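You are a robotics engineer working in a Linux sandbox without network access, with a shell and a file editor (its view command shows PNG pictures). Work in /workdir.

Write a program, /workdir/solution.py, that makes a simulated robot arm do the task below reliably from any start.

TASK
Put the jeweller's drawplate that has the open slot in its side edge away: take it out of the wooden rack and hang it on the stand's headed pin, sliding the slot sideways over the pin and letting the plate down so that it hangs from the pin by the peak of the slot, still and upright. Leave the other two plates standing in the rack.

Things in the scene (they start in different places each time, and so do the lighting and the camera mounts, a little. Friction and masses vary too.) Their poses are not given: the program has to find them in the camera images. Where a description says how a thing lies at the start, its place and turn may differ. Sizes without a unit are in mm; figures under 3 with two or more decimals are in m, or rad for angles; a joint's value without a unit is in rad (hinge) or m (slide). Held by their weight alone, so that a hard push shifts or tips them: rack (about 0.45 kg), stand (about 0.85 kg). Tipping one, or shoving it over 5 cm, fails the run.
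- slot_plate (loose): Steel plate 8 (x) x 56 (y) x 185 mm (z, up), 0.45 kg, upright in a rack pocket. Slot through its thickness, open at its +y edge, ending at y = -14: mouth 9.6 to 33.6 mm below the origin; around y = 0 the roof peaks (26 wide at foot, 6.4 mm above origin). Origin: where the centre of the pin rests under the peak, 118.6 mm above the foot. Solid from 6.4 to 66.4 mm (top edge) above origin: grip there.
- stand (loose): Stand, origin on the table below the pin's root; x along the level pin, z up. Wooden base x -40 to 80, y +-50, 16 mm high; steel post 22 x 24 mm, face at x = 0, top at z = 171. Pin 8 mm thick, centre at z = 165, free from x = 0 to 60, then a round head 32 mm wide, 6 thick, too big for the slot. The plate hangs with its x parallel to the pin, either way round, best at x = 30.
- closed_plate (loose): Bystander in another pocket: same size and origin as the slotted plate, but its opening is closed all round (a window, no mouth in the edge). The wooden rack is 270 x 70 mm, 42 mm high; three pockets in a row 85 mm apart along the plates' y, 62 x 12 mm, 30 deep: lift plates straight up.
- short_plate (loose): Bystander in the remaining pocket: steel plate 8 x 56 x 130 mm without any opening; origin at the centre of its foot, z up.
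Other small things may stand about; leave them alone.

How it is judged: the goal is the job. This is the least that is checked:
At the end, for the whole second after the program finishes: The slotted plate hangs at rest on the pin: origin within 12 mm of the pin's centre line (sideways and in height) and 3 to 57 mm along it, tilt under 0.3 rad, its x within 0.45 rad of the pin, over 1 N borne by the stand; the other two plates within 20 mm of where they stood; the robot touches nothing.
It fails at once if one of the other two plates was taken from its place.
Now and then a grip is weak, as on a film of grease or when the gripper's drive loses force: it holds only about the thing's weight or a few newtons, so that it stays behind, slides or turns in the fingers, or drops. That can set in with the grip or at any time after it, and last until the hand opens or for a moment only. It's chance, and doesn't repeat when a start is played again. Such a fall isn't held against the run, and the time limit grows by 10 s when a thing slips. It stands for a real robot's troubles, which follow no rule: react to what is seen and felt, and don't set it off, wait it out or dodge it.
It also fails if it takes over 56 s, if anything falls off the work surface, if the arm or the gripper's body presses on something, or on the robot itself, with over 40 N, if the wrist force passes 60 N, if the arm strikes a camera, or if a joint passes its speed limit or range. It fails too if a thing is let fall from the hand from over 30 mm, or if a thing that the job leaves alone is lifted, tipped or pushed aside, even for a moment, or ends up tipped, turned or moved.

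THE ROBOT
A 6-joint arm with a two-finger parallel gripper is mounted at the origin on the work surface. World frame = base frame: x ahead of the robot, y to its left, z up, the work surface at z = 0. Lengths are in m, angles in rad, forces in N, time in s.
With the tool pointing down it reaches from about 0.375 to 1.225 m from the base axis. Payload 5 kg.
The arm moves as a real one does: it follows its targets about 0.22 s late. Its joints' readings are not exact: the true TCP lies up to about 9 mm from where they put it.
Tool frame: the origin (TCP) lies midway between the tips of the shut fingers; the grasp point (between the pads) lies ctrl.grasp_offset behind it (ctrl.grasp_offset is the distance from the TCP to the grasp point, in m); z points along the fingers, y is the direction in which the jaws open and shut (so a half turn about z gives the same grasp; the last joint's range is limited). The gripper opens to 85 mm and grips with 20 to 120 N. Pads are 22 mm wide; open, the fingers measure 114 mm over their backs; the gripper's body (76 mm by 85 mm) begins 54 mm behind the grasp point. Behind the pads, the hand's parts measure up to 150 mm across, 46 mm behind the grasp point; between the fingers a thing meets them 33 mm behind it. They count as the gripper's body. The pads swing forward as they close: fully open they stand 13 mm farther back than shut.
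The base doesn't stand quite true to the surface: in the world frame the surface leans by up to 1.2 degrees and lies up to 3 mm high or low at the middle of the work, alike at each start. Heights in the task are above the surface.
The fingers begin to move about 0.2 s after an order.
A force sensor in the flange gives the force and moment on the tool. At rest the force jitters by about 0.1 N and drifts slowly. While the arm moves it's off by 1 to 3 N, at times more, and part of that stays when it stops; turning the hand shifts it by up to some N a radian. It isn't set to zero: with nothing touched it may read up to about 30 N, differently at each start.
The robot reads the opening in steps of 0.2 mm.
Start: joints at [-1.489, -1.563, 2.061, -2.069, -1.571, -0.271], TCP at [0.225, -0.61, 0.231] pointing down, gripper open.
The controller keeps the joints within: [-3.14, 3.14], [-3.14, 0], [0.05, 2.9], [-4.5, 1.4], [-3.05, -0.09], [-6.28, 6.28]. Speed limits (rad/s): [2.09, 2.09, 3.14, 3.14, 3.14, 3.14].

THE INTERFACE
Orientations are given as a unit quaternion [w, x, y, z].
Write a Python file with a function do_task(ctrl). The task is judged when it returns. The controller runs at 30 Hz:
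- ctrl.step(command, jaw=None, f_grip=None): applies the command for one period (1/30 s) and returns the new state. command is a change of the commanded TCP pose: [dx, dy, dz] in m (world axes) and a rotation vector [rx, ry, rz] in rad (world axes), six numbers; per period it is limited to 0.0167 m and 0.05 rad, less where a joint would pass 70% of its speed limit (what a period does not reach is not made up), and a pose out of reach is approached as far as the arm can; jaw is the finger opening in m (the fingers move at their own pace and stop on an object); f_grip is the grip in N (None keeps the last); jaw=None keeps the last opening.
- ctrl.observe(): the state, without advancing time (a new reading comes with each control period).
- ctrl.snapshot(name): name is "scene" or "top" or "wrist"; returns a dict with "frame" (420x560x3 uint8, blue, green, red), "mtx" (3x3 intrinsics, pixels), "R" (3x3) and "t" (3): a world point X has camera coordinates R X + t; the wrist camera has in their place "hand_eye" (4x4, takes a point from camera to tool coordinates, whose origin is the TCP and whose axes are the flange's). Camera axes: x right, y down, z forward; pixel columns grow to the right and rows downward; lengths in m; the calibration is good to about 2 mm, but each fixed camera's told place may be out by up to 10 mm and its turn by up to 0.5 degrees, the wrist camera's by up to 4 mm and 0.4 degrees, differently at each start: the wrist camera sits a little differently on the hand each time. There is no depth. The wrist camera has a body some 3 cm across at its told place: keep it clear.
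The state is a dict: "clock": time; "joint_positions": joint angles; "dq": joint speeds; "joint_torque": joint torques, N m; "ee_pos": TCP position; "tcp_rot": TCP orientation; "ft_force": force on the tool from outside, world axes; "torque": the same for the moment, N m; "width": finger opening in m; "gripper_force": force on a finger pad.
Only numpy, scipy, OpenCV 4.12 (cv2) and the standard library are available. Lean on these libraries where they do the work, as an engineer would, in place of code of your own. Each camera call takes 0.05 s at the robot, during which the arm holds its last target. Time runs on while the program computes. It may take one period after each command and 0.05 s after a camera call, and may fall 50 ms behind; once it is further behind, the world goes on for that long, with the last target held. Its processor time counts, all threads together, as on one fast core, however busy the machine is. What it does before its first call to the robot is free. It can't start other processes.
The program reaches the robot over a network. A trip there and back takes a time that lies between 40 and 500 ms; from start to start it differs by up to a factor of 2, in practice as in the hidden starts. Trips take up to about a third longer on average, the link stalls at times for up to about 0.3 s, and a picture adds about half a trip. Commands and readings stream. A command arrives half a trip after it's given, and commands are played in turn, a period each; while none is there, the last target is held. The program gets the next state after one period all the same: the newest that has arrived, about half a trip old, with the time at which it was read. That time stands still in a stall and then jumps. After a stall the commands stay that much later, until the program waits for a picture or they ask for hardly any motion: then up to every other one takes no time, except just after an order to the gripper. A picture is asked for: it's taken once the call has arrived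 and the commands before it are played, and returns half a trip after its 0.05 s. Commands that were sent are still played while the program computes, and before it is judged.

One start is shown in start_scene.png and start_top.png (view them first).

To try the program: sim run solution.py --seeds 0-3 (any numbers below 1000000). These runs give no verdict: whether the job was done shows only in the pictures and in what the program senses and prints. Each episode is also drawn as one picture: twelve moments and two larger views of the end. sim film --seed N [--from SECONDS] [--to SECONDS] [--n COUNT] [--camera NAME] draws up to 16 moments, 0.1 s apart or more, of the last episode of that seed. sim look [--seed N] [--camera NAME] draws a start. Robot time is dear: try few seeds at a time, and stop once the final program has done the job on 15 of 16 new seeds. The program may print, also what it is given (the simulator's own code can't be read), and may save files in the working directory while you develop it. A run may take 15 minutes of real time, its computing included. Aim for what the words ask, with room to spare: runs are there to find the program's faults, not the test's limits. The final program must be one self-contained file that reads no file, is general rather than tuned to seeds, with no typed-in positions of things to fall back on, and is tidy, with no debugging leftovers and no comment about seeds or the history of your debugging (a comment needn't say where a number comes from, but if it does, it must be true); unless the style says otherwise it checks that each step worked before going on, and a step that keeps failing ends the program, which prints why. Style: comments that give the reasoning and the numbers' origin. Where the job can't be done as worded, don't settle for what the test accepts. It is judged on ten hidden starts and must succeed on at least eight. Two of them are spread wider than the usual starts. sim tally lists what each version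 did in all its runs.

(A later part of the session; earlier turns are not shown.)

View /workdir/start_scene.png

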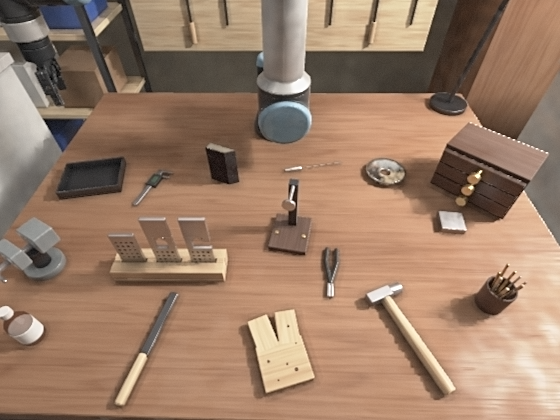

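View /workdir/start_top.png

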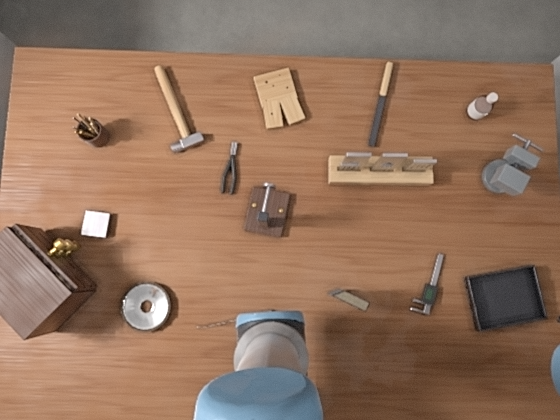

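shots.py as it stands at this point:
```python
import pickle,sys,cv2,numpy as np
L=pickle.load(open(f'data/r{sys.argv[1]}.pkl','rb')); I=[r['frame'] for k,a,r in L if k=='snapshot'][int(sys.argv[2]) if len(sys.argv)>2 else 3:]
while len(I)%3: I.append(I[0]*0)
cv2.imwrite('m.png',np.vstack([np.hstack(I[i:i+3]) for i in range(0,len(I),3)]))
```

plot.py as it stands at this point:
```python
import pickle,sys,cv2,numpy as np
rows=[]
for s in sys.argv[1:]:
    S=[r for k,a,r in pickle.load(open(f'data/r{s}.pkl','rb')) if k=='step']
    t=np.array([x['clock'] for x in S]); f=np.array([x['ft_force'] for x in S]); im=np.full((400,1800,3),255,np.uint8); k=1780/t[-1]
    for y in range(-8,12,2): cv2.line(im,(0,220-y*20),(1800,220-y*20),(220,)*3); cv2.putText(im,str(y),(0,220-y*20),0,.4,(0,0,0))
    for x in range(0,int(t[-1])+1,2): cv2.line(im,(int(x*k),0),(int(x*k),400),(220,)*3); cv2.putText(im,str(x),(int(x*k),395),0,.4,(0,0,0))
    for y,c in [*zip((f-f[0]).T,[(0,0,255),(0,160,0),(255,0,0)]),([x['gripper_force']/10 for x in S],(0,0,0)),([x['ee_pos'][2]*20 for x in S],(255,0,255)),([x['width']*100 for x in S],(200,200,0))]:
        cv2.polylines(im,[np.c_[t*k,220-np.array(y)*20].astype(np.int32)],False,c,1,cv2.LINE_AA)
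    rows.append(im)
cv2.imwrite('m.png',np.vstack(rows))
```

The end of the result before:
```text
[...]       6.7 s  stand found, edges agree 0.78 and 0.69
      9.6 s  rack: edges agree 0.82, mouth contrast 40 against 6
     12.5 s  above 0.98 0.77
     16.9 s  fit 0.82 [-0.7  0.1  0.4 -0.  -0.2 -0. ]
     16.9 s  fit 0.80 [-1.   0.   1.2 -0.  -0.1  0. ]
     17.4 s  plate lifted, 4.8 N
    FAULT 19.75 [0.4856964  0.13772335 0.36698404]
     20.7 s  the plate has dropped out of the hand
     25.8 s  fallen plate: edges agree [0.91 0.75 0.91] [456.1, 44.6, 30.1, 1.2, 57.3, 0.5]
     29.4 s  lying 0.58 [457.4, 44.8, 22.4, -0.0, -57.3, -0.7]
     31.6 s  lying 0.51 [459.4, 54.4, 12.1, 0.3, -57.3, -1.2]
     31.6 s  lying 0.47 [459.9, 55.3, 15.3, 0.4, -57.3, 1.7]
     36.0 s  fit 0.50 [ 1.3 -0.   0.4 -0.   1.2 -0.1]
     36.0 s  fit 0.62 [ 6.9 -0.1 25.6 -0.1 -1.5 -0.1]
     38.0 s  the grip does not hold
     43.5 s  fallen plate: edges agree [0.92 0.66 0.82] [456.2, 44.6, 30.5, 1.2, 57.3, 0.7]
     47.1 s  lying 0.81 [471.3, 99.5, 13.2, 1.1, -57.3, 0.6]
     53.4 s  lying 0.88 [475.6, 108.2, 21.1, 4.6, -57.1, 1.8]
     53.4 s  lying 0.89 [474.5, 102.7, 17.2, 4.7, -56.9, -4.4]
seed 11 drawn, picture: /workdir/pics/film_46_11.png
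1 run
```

```bash
cd /workdir; python3 shots.py 11 8; cp m.png m11.png; python3 plot.py 14 15; cp m.png m2.png; python3 - <<'E'
import pickle,numpy as np
for s in (14,15):
    S=[r for k,_,r in pickle.load(open(f'data/r{s}.pkl','rb')) if k=='step']; f=np.array([r['ft_force'] for r in S]); n=np.linalg.norm(f-f[0],axis=1)
    print(s,[(round(r['clock'],2),round(x),round(r['width']*1e3,1),round(r['ee_pos'][2]*1e3,1)) for r,x in zip(S,n) if x>20])
E
cat src/e_task.py
```

View /workdir/m11.png

```text
14 [(19.14, 28, 7.2, np.float64(367.7)), (29.86, 33, 55.0, np.float64(-0.5)), (29.88, 50, 52.8, np.float64(-0.1)), (29.92, 32, 52.6, np.float64(0.2)), (29.94, 32, 52.6, np.float64(0.2)), (29.98, 32, 52.6, np.float64(0.2)), (30.01, 31, 52.6, np.float64(0.2)), (30.06, 31, 52.6, np.float64(0.2)), (30.09, 32, 52.6, np.float64(0.2)), (30.12, 32, 52.6, np.float64(0.2)), (30.13, 32, 52.6, np.float64(0.2)), (30.18, 31, 52.6, np.float64(0.2)), (30.21, 32, 52.6, np.float64(0.2)), (30.26, 31, 52.6, np.float64(0.2)), (30.28, 28, 52.3, np.float64(0.2)), (30.32, 21, 52.3, np.float64(0.3))]
15 [(18.47, 27, 6.7, np.float64(167.3)), (18.5, 34, 6.7, np.float64(167.2)), (18.53, 40, 6.7, np.float64(167.1)), (18.55, 43, 6.7, np.float64(167.1)), (18.57, 48, 6.7, np.float64(167.1)), (18.62, 52, 6.7, np.float64(167.0)), (18.65, 46, 6.7, np.float64(167.1)), (18.7, 30, 6.7, np.float64(167.3)), (18.73, 24, 6.7, np.float64(167.4))]


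# ------------------------------------------------------------------ the job

OPEN, AJAR, ASTRIDE = 0.085, 0.034, 0.074   # openings: full, round the thickness, round the width
GRIP = 100                                # N; steel takes no harm, and 4.4 N of weight needs far less
WEIGHT = 0.45 * 9.81
OVER_THINGS = 0.27                        # TCP height; the plates in the rack reach 197 mm
CARRY_Z = 0.225                           # height of the carried plate's foot
LAST_LOOK = 50                            # s; the final look takes up to 5 of the 56 allowed
HALF_TURN = pose(rot(0, 0, np.pi))
NO_SPREAD = np.zeros(6)
GOOD_FIT = 0.5                            # share of edges; true fits give 0.6 to 1


def shoved(body):
    """The same thing after a possible knock: still on the table, but free to have slid and turned."""
    return Body(body.shape, np.eye(4), spread((20, 20, 0.3), (0.05, 0.05, 5)), body)


def lifted(T, height):
    return shift(0, 0, height) @ T


class Job:
    def __init__(self, ctrl):
        self.ctrl, self.arm = ctrl, Arm(ctrl)
        self.sightings = []
        # The surface: up to 1.2 degrees and 3 mm off, and the arm's own error of up to 9 mm.
        self.table = Body(None, shift(*WORK_MIDDLE, 0), spread((0, 0, 6), (0.7, 0.7, 0)))
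        self.mount = self.stand = self.rack = self.plate = self.held = None
        self.bystanders = []
        self.home, self.at_start, self.pocket = self.arm.tool, None, None

    def say(self, text):
        print("%5.1f s  %s" % (self.arm.clock, text))

    def run(self):
        self.at_start = {name: self.fixed_view(name) for name in ("top", "scene")}
        self.calibrate()
        self.find_stand(stand_candidates(self.at_start.values()))
        self.find_rack(rack_candidates(self.at_start.values()))
        pick = self.pick_from_rack
        for _ in range(4):
            try:
                pick()
                self.hang()
                return
            except Slip as slip:
                self.say(str(slip))
            pick = self.find_again()
            if pick is None:
                return
        raise Failure("the plate was not hung in four tries")

    # -------------------------------------------------------------- looking

    def fixed_view(self, name):
        shot = self.ctrl.snapshot(name)
        return View(shot, Body(None, inv(pose(shot["R"], shot["t"])), NO_SPREAD))

    def look(self):
        shot = self.ctrl.snapshot("wrist")
        self.arm.state = self.ctrl.observe()
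        return View(shot, self.mount, self.arm.tool, self.arm.state["width"])

    def travel(self, goal):
        """To a pose near the things, by a way that stays above them."""
        ends = [lifted(T, OVER_THINGS - T[2, 3]) for T in (self.arm.target, goal) if T[2, 3] < OVER_THINGS - 0.02]
        self.arm.go(*ends, goal)

    def look_at(self, target, azimuth, elevation, distance):
        """A picture with the target 6 degrees above its middle, away from the fingers."""
        back = rot(0, 0, azimuth) @ rot(0, -elevation, 0) @ [1, 0, 0]
        right = rot(0, 0, azimuth) @ [0, -1, 0]
        R = np.column_stack([right, np.cross(-back, right), -back]) @ rot(-6 * DEG, 0, 0)
        tool = pose(R, target + back * distance) @ inv(self.mount.local)
        # Farther back, if need be, to keep the fingers above everything on the table.
        self.travel(pose(p=back / back[2] * max(0.23 - tool[2, 3], 0)) @ tool)
        return self.look()

    def things(self, *bodies):
        """(shape, pose) of the given bodies, or of everything known that is not the slotted plate."""
        return [(b.shape, b.pose()) for b in bodies or (self.stand, self.rack, *self.bystanders) if b]

    def clearance(self, points):
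        return min(shape.gap(T, points) for shape, T in self.things())

    def learn(self, *new):
        """Adds sightings and adjusts everything seen so far, the camera's mounting included."""
        self.sightings += new
        bodies = [self.mount]
        for body in (s.body for s in self.sightings):
            while body and body not in bodies:
                bodies.append(body)
                body = body.parent
        adjust(bodies, self.sightings, (8, 2.5), rematch=False)

    def forget(self, body):
        """The body has moved, or may have: its old sightings no longer count."""
        self.sightings = [s for s in self.sightings if s.body is not body]

    def on_table(self, shape, T):
        guess = inv(self.table.guess) @ pose(rot(0, 0, heading(T)), T[:3, 3] * [1, 1, 0])
        body = Body(shape, guess, spread((20, 20, 2), (0.2, 0.2, 5)), self.table)
        body.put(T)
        return body

    def calibrate(self):
        """Finds how the camera sits on the hand (told to 4 mm, 0.4 degrees) from the pads it sees."""
        for _ in range(3):
            shot = self.ctrl.snapshot("wrist")
            self.mount = Body(None, np.asarray(shot["hand_eye"], float), spread(2.3, 0.25), carried=True)
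            view, grid = View(shot, self.mount, self.arm.tool), steps(7 * MM, 0.75 * MM)
            seen, _ = view.search(PADS, view.tool, [grid, grid, steps(6 * MM, 1.5 * MM), [0], [0], [0]], 1)
            self.mount.put(view.tool @ inv(seen) @ view.camera, view.tool)
            pads = Sighting(view, Body(PADS, np.eye(4), NO_SPREAD, carried=True))
            adjust([self.mount], [pads])
            if pads.agreement() > 0.7:
                self.sightings.append(pads)
                return
            self.arm.go(lifted(self.arm.target, 0.04))
        raise Failure("the finger pads cannot be made out in the wrist picture")

    def find_stand(self, candidates):
        """Two slanted views from either side of the pin: their crossing gives its height."""
        for T in candidates:
            middle = apply(T, [0.02, 0, 0.10])
            # From the far side, as the wrist has no room near the robot's base.
            outward = np.arctan2(middle[1], middle[0]) / 2
            view = self.look_at(middle, outward - 0.7, 0.75, 0.32)
            # From far off the stand looks nearly the same turned end for end.
            T, _ = max((lock_on(view, STAND, G, 28 * MM) for G in (T, T @ shift(0.04, 0, 0) @ HALF_TURN)),
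                       key=lambda found: found[1])
            stand = self.on_table(STAND, T)
            first = sight(view, stand, T)
            if first.quality < GOOD_FIT:
                continue
            view = self.look_at(middle, outward + 0.7, 0.75, 0.32)
            second = sight(view, stand, lock_on(view, STAND, first.seen)[0])
            if second.quality > GOOD_FIT:
                self.stand = stand
                self.learn(first, second)
                self.say("stand found, edges agree %.2f and %.2f" % (first.agreement(), second.agreement()))
                return
        raise Failure("the stand was not found")

    def find_rack(self, candidates):
        """A slanted view of the plates' faces; other slants if the slot is not plain to see."""
        for T in candidates:
            for swing in (0, 0.35, -0.35):
                view = self.look_at(apply(T, [0, 0, 0.10]), heading(T) + swing, 0.75, 0.34)
                found, score = lock_on(view, FULL_RACK, T, 28 * MM)
                if self.read_rack(view, found):
                    return
                if score < 0.25:
                    break
        raise Failure("no rack with one slotted plate was found")

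    def read_rack(self, view, T):
        """Tells the three plates apart, and finds which way the mouth faces."""
        rack, plates, near = self.on_table(RACK, T), [], steps(6 * MM, MM)
        homes = [shift(0, y, POCKET_FLOOR - PLATE_FOOT) for y in POCKETS]
        fits = [{shape: view.search(shape, T @ home, [near, near, [0], [0], [0], [0]], 1, [(RACK, T)])
                 for shape in (TALL_PLATE, SHORT_PLATE)} for home in homes]
        short = np.argmax([f[SHORT_PLATE][1] - f[TALL_PLATE][1] for f in fits])
        for i, home in enumerate(homes):
            shape = SHORT_PLATE if i == short else TALL_PLATE
            # The pockets leave 2 mm of play across and 3 mm along.
            plates.append(Body(shape, home, spread((1.5, 2, 0.2), (0.4, 0.7, 1.5)), rack))
            plates[i].put(fits[i][shape][0])
        bodies = [rack, *plates]
        new = [Sighting(view, b, self.things(*(o for o in bodies if o is not b))) for b in bodies]
        adjust(bodies, new, (3, 2))
        best, second = sorted(((openness(view, p.pose() @ turn), p, turn) for p in plates if p.shape is TALL_PLATE
                               for turn in (np.eye(4), HALF_TURN)), key=lambda mouth: -mouth[0])[:2]
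        agreement = min(s.agreement() for s in new)
        self.say("rack: edges agree %.2f, mouth contrast %.0f against %.0f" % (agreement, best[0], second[0]))
        if agreement < GOOD_FIT or best[0] < max(2 * second[0], second[0] + 8):
            return False
        _, self.plate, turn = best
        seen = self.plate.pose() @ turn
        self.plate.shape, self.plate.guess = SLOT_PLATE, self.plate.guess @ turn
        self.plate.put(seen)
        new[bodies.index(self.plate)].rematch(2)
        self.rack, self.bystanders = rack, [p for p in plates if p is not self.plate]
        self.pocket = self.plate.guess
        self.learn(*new)
        return True

    # -------------------------------------------------------------- holding

    def grip(self, thickness):
        """Closes on the plate, and from then on watches that it stays between the fingers."""
        arm = self.arm
        plate = self.plate.pose()
        self.forget(self.plate)
        self.plate = None
        arm.jaws(0, GRIP)
        # The fingers bend under the grip: the opening reads 1 mm small, 4 mm when gripping at the tips.
        if not 0.7 * thickness < arm.state["width"] < thickness + 3 * MM:
            raise Slip("the fingers closed to %.1f mm, not on the plate" % (arm.state["width"] / MM))
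        if arm.state["gripper_force"] < GRIP / 2:
            raise Slip("the grip is weak: %.0f N" % arm.state["gripper_force"])
        # The pads centre the plate between them and square it to their faces.
        held = inv(arm.tool) @ plate
        axis = held[:3, np.argmax(np.abs(held[1, :3]))]
        square = Rotation.align_vectors([[0, np.sign(axis[1]), 0]], [axis])[0].as_matrix()
        self.held = pose(square) @ held
        self.held[1, 3] = 0

        def watch():
            if arm.state["width"] < 0.55 * thickness:
                arm.watch = self.held = None
                raise Slip("the plate has dropped out of the hand")

        arm.watch = watch

    def let_go(self):
        self.arm.watch = self.held = None
        self.arm.jaws(min(self.arm.state["width"] + 0.026, OPEN))

    def check_hold(self, view):
        """Measures the plate in the hand. Returns how far it has moved (infinite if not made out).

        Between the pads it can slide, mostly towards its foot, and turn about the tool's y.
        """
        footward = np.arctan2(-self.held[0, 2], -self.held[2, 2])
        pivot = pose(rot(0, footward, 0), (0, 0, -self.ctrl.grasp_offset))
        plate = EDGE_ON_PLATE.moved(inv(pivot) @ self.held)
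        start = view.tool @ pivot
        slid = view.search(plate, start, [steps(10 * MM, 2 * MM), [0], np.arange(-12, 45, 1.5) * MM,
                                          [0], steps(20 * DEG, 2 * DEG), [0]], 2)[0]
        slid = view.search(plate, slid, [steps(2 * MM, 0.5 * MM), [0], steps(3 * MM, 0.5 * MM),
                                         [0], steps(1.5 * DEG, 0.5 * DEG), [0]], 1)[0]
        fits = []
        for guess, handicap in ((start, 0), (slid, 0.08)):
            body = Body(plate, guess, spread((1, 0.3, 1.5), (0.1, 0.7, 0.1)))
            sighting = Sighting(view, body)
            adjust([body], [sighting], (3, 2))
            fits.append((sighting.agreement() - handicap, inv(view.tool) @ body.pose() @ inv(pivot) @ self.held))
            self.say("fit %.2f %s" % (sighting.agreement(), (difference(start, body.pose()) / spread(1, 1)).round(1)))
        agreement, held = max(fits, key=lambda fit: fit[0])
        if agreement < 0.35:
            return np.inf
        marks = [(0, 0, MOUTH_Z), (0, 0, PLATE_TOP)]
        moved = norm(apply(held, marks) - apply(self.held, marks), axis=1).max()
        # Below 2.5 mm it is this picture's noise more than a slip.
        if moved > 2.5 * MM:
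            self.held = held
        return moved

    # -------------------------------------------------------------- picking

    def pick_from_rack(self):
        """From above, pads on the faces, camera on the mouth's side so that it will see the pin."""
        arm = self.arm
        # 24 mm of plate behind the grasp point, of the 33 mm there is room for.
        grasp = pose([[0, 1, 0], [1, 0, 0], [0, 0, -1]], (0, 0, PLATE_TOP - 24 * MM - self.ctrl.grasp_offset))
        for rise in (0.06, 0.075, 0.05):
            self.travel(self.plate.pose() @ shift(0, 0, rise) @ grasp)
            view = self.look()
            rack = sight(view, self.rack, lock_on(view, RACK, self.rack.pose())[0],
                         self.things(self.plate, *self.bystanders))
            T, _ = self.search_pocket(view, rack.seen @ self.plate.local)
            plate = sight(view, self.plate, T, self.things())
            self.say("above %.2f %.2f" % (rack.quality, plate.quality))
            if min(rack.quality, plate.quality) > GOOD_FIT:
                break
        else:
            raise Failure("the slotted plate cannot be made out from above")
        arm.step(jaw=AJAR)
        self.learn(rack, plate)
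        plate = self.plate.pose()
        arm.move(plate @ shift(0, 0, 0.045) @ grasp, speed=0.1, ramp=4)
        if arm.feel(plate @ grasp, 0.08, 8) is not None:
            raise Slip("the fingers struck something on the way down")
        empty, bottom = arm.rest_force(), arm.target
        self.grip(8 * MM)
        # Halfway out of the pocket, a plate that slips only sinks back into it.
        out = pose(p=self.rack.pose()[:3, 2] * 15 * MM)
        arm.go(out @ bottom, speed=0.08)
< truncated lines 285-325 >
...thing on the way down")
            arm.go(lifted(arm.target, 4 * MM), speed=0.05, ramp=3)
        self.grip(56 * MM if flat else 8 * MM)
        arm.go(lifted(arm.target, 0.02), speed=0.08)
        if self.check_hold(self.look()) > 15 * MM or arm.state["gripper_force"] < GRIP / 2:
            arm.feel(lifted(arm.target, -0.02), 0.02, 6)
            raise Slip("the grip does not hold")
        # Up on the side that is clearest of the pin and the rack.
        carried = np.concatenate([HAND_POINTS, apply(self.held, PLATE_POINTS)])
        ways = [[shift(x, y, 0.03) @ arm.target, shift(x, y, 0.22) @ arm.target]
                for x, y in [(0, 0), *(0.06 * rot(0, 0, a)[:2, 0] for a in np.arange(8) * np.pi / 4)]]
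        arm.move(*max(ways, key=lambda way: min(15 * MM, *(
            self.clearance(apply(lifted(way[0], h), carried)) for h in np.arange(0, 0.2, 0.03)))), speed=0.25)
        self.say("plate picked up from the table")

    def plan_grasp(self, flat):
        """The tool's pose in the fallen plate: across its width if it lies flat, else on its faces."""
        plate = self.plate.pose()
        up, top = np.eye(3)[0 if flat else 1], np.array([0, 0, 1])
        up = up * np.sign(plate[2, :3] @ up)
        options = []
        slants, heights = ((35, 22, 10), (22, 10, 38)) if flat else ((45, 35), (47, 40))
        for slant, z in itertools.product(np.array(slants) * DEG, np.array(heights) * MM):
            along, camera_side = -up * np.cos(slant) - top * np.sin(slant), up * np.sin(slant) - top * np.cos(slant)
            if flat:
                # Once shut on it, the pads' lower front corners, 11 mm off their middle, end
                # 2 mm above its underside. Gripping near the slot keeps the weight's lever short.
                point = top * z + up * (11 * np.sin(slant) - 2) * MM + along * setback(56 * MM)
            else:
                point = top * z + up * 12 * MM + along * self.ctrl.grasp_offset
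            grasp = pose(np.column_stack([camera_side, np.cross(along, camera_side), along]), point)
            tool = plate @ grasp
            room = min(self.clearance(apply(lifted(tool, h), HAND_POINTS)) for h in (0, 0.04, 0.08, 0.12))
            # The wrist, some 0.28 m behind the TCP, has to keep its distance from the robot's base.
            reach = norm(apply(tool, [0, 0, -0.28])[:2]) - 0.30
            options.append((min(room, reach, 10 * MM), grasp))
        room, grasp = max(options, key=lambda option: option[0])
        if room < -2 * MM:
            raise Failure("the fallen plate lies where the hand has no room to grip it")
        return grasp

    # -------------------------------------------------------------- hanging

    def hang(self):
        arm = self.arm
        turn = self.choose_side()

        def at(y, z):
            """The tool's pose that puts the middle of the pin at (y, z) in the plate."""
            return self.stand.pose() @ shift(0.03, 0, PIN_Z) @ turn @ shift(0, -y, -z) @ inv(self.held)

        def high(T):
            return lifted(T, max(CARRY_Z - apply(T @ self.held, PLATE_POINTS)[:, 2].min(),
                                 CARRY_Z - PLATE_FOOT + 0.02 - T[2, 3], 0))

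        # The pin waits 18 mm short of the plate's edge: 28 + 18 + its own 4.
        beside = 0.05
        goal = at(beside, MOUTH_Z)
        arm.go(high(arm.target), high(goal), goal, speed=0.33, spin=1.2, ramp=14)
        for _ in range(3):
            view = self.look()
            self.check_hold(view)
            self.sight_stand(view)
            arm.go(at(beside - 0.008, MOUTH_Z), speed=0.08, spin=0.4, ramp=6)
            if self.slide_in(at) and self.let_down(at):
                break
            arm.go(at(self.pin_in_plate(at)[0], MOUTH_Z), at(beside, MOUTH_Z), speed=0.05, spin=0.3, ramp=3)
        else:
            raise Failure("the slot does not go over the pin")
        self.let_go()
        arm.move(arm.target @ shift(0, 0, -0.06), speed=0.15)
        if arm.clock > LAST_LOOK:
            self.say("the pin was felt to bear the plate; there is no time left to look at it")
        elif not self.hangs():
            raise Slip("the plate does not hang on the pin")

    def pin_in_plate(self, at):
        return (inv(self.arm.tool @ self.held) @ at(0, 0) @ self.held)[1:3, 3]

    def slide_in(self, at):
        """Slides the mouth over the pin until the peak is above it. Returns whether it got there."""
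        for _ in range(3):
            # About 2.5 N sideways at the pin tips the stand (8.3 N x 50 mm / 165 mm).
            touch = self.arm.feel(at(0, MOUTH_Z), 0.04, 1.8)
            slid = 2.5 * MM < self.check_hold(self.look()) < np.inf
            y, z = self.pin_in_plate(at)
            if touch is not None or slid:
                self.say("with the pin at y = %.0f, z = %.0f mm the plate %s"
                         % (y / MM, z / MM, "slid in the hand" if slid else "touched"))
            if abs(y) < 7 * MM:
                return True
            if y > 27 * MM:
                return False
            # Caught inside the mouth: move off whichever of roof and floor it met, and go on.
            self.arm.go(at(y, MOUTH_Z), speed=0.04, spin=0.3, ramp=3)
            if not slid and touch is not None and abs(touch[2]) > 1:
                self.held = self.held @ shift(0, 0, -4 * MM * np.sign(touch[2]))
                self.arm.go(at(y, MOUTH_Z), speed=0.04, ramp=3)
        return False

    def choose_side(self):
        """Which way round to hang the plate; it comes in from the side its mouth faces away from."""
        stand, turns = self.stand.pose(), (np.eye(4), HALF_TURN)
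        slant = (inv(self.held)[:3, 2])[0]
        if abs(slant) > 0.5:
            # A hand that slants along the pin stays on the head's side, clear of the post.
            return turns[int(slant > 0)]

        def merit(turn):
            # Clear of the other plates; if both sides are, towards the free middle of the bench.
            plate = stand @ shift(0.03, 0, PIN_Z) @ turn @ shift(0, -0.05, -MOUTH_Z)
            points = apply(plate, np.concatenate([PLATE_POINTS, apply(inv(self.held), HAND_POINTS)]))
            room = min(shape.gap(T, points) for shape, T in self.things(*self.bystanders))
            return min(room, 0.04), -abs(plate[1, 3])

        return max(turns, key=merit)

    def sight_stand(self, view):
        """Corrects the stand's pose from close by, in the same picture that shows the held plate."""
        held = [(SLOT_PLATE, view.tool @ self.held)]
        seen = sight(view, self.stand, lock_on(view, STAND, self.stand.pose(), others=held)[0], held)
        if seen.quality < GOOD_FIT or norm(difference(self.stand.pose(), seen.seen)[:2]) > 6 * MM:
            moved = sight(view, self.stand, lock_on(view, STAND, self.stand.pose(), 0.04, held)[0], held)
            if moved.quality > max(GOOD_FIT, seen.quality - 0.05):
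                self.say("the stand has been moved")
                seen = moved
                seen.body = self.stand = shoved(self.stand)
        if seen.quality < 0.4:
            raise Failure("the stand is not where it was")
        before = self.stand.pose() @ shift(.03, 0, PIN_Z)
        self.learn(seen)
        self.say("stand %.2f %.2f %s %s" % (seen.quality, seen.agreement(), (difference(before, seen.seen @ shift(.03, 0, PIN_Z)) / spread(1, 1)).round(1), (difference(before, self.stand.pose() @ shift(.03, 0, PIN_Z)) / spread(1, 1)).round(1)))

    def let_down(self, at):
        """Lowers the plate until the pin bears it, giving way sideways so the peak centres itself."""
        arm = self.arm
        if (arm.target - at(0, -0.005))[2, 3] > 0:
            arm.feel(at(0, -0.005), 0.025, 2.5)
        zero, rest = arm.rest_force(), at(0, 0)
        sideways = self.stand.pose()[:3, 1]
        while (arm.force - zero)[2] < 0.7 * WEIGHT and (arm.target - rest)[2, 3] > -8 * MM:
            push = (arm.force - zero) @ sideways
            # 0.5 N is noise. 4 mm/s overshoots by little more than 1 mm in the arm's lag.
            give = np.sign(push) * np.clip(abs(push) - 0.5, 0, 1) * 4 * MM
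            arm.step(pose(p=(sideways * give + [0, 0, -4 * MM + 0.6 * abs(give)]) * DT) @ arm.target)
        borne = (arm.force - zero)[2]
        self.say("the pin bears %.1f N, %s mm from where it was expected" % (borne, ((arm.tool - rest)[:3, 3] / MM).round(1)))
        arm.move(lifted(arm.tool, -0.2 * MM), speed=0.1, ramp=2)
        if borne < 0.7 * WEIGHT or norm(self.pin_in_plate(at)) > 6 * MM:
            # Not felt, or felt too soon: perhaps the plate has slid down onto the pin by itself.
            arm.settle()
            self.check_hold(self.look())
        return norm(self.pin_in_plate(at)) < 7 * MM

    def hangs(self):
        """Whether a slanted picture shows the plate upright on the pin, by the peak of its slot."""
        self.arm.step(jaw=OPEN)
        stand = self.stand.pose()
        view = self.look_at(apply(stand, [0.03, 0, 0.14]), heading(stand) + 0.6 * np.sign(-heading(stand)), 0.75, 0.31)
        expected = [(SLOT_PLATE, stand @ shift(0.03, 0, PIN_Z))]
        stand = sight(view, self.stand, lock_on(view, STAND, stand, others=expected)[0], expected).seen
        pin, others = stand @ shift(0.03, 0, PIN_Z), [(STAND, stand)]
        near = steps(2 * MM, MM)
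        grid = [steps(26 * MM, MM), near, near, steps(4 * DEG, 2 * DEG), [0], steps(12 * DEG, 4 * DEG)]
        T, _ = max((view.search(SLOT_PLATE, pin @ turn, grid, 1, others) for turn in (np.eye(4), HALF_TURN)),
                   key=lambda found: found[1])
        seen = sight(view, Body(SLOT_PLATE, T, NO_SPREAD), T, others)
        x, y, z = (inv(stand) @ seen.seen)[:3, 3] - [0, 0, PIN_Z]
        self.say("on the pin: edges agree %.2f, origin %.0f mm along it, %.1f aside, %.1f above, tilt %.1f degrees"
                 % (seen.quality, x / MM, y / MM, z / MM, np.arccos(seen.seen[2, 2]) / DEG))
        return seen.quality > GOOD_FIT and np.hypot(y, z) < 8 * MM

    # -------------------------------------------------------------- after a slip

    def find_again(self):
        """Finds the plate. Returns the way to pick it up, or None if it has ended up hanging."""
        arm = self.arm
        place = arm.tool[:3, 3]
        self.forget(self.plate)
        self.plate, self.stand, self.rack = None, shoved(self.stand), shoved(self.rack)
        if place[2] < OVER_THINGS:
            # Straight back along the fingers, as the plate may still stand between them.
            self.let_go()
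            arm.move(arm.target @ shift(0, 0, -0.06), speed=0.2)
        arm.step(jaw=OPEN)
        pocket, pin = self.rack.pose() @ self.pocket, apply(self.stand.pose(), [0.03, 0, PIN_Z])
        if norm((place - pocket[:3, 3])[:2]) < 0.04 and self.find_in_pocket(pocket):
            return self.pick_from_rack
        if norm((place - pin)[:2]) < 0.03 and place[2] < OVER_THINGS and self.hangs():
            return None
        # High and drawn in, the hand hides none of the table from the scene camera; at its starting
        # place it hides none from the top camera.
        outward = rot(0, 0, np.arctan2(place[1], place[0]))
        drawn_in = pose(outward @ np.diag([1, -1, -1]), outward @ [0.48, 0, 0.40])
        for camera, aside in (("scene", drawn_in), ("top", lifted(self.home, 0.08))):
            self.travel(aside)
            for middle, yaw in fallen_candidates(self.at_start[camera], self.fixed_view(camera), place):
                if self.find_fallen(middle, yaw):
                    return self.pick_from_table
        if self.hangs():
            return None
        raise Failure("the fallen plate was not found")

    def find_in_pocket(self, pocket):
        view = self.look_at(apply(pocket, [0, 0, -0.02]), heading(self.rack.pose()), 0.75, 0.30)
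        rack = sight(view, self.rack, lock_on(view, RACK, self.rack.pose())[0],
                     [(SLOT_PLATE, pocket), *self.things(*self.bystanders)])
        T, _ = self.search_pocket(view, rack.seen @ self.pocket)
        # It may now lean as far as the pocket lets it.
        plate = Body(SLOT_PLATE, self.pocket, spread((4, 2, 0.5), (1, 3, 2)), self.rack)
        seen = sight(view, plate, T, self.things())
        self.say("in its pocket: edges agree %.2f" % seen.quality)
        if min(rack.quality, seen.quality) < GOOD_FIT + 0.1:
            return False
        self.plate = plate
        self.learn(rack, seen)
        return True

    def find_fallen(self, middle, yaw):
        """A slanted picture across the plate's length shows it well whether flat or on its edge."""
        others, centred = self.things(), shift(0, 0, -PLATE_MIDDLE)
        outline, level = TALL_PLATE.moved(centred), self.table.pose()
        lying = pose(level[:3, :3] @ rot(0, 0, yaw), apply(level, apply(inv(level), middle) * [1, 1, 0]))

        def merit(turn):
            # With nothing in the way, room for the wrist, and as square to the plate as that allows.
            eye = middle + 0.4 * rot(0, 0, yaw + turn) @ rot(0, -0.95, 0)[:, 0]
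            points = apply(lying, box(steps(0.09, 0.01), (-0.03, 0, 0.03), [0.02]))
            hidden = np.any([s.hides(apply(inv(T), eye), apply(inv(T), points)) for s, T in others], axis=0)
            return -hidden.mean() - 5 * max(0.48 - norm(eye[:2]), 0) + 0.1 * abs(np.sin(turn)) + 0.05 * norm(eye[:2])

        view = self.look_at(middle, yaw + max(np.arange(0, 360, 30) * DEG, key=merit), 0.95, 0.34)
        wide, found = steps(40 * MM, 4 * MM), []
        for roll, pitch in [*itertools.product((0, 90), (0, -6, 6, -14, 14)), *((r, 0) for r in (-60, -30, -15, 15, 30, 60))]:
            # Flat or on edge, level or propped up on something, its lowest corner on the table.
            R = rot(0, pitch * DEG, 0) @ rot(roll * DEG, 0, 0) @ rot(0, np.pi / 2, 0)
            T = lying @ pose(R, (0, 0, -(outline.lines @ R[2]).min()))
            found.append(view.search(outline, T, [wide, wide, [0], [0], [0], steps(15 * DEG, 3 * DEG)], 2, others, lying))
        fits = []
        for T, _ in sorted(found, key=lambda f: -f[1])[:3]:
            T, _ = lock_on(view, outline, T, others=others)
            T = sight(view, Body(outline, T, NO_SPREAD), T, others).seen
            T = which_way_round(view, T @ centred, others)
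            fits.append(sight(view, Body(SLOT_PLATE, T, spread(10, 5)), T, others))
        seen = max(fits, key=lambda s: s.quality)
        self.say("fallen plate: edges agree %s %s" % (np.round([f.quality for f in fits], 2), fmt(seen.seen)))
        if seen.quality < GOOD_FIT:
            return False
        self.plate = seen.body
        self.plate.put(seen.seen)
        self.sightings.append(seen)
        return True


def fmt(T):
    return np.r_[T[:3, 3] / MM, T[2, :3] / DEG].round(1).tolist()


def do_task(ctrl):
    job = Job(ctrl)
    try:
        job.run()
        job.say("done: the plate hangs on the pin")
    except Failure as failure:
        job.say("stopped: %s" % failure)
```

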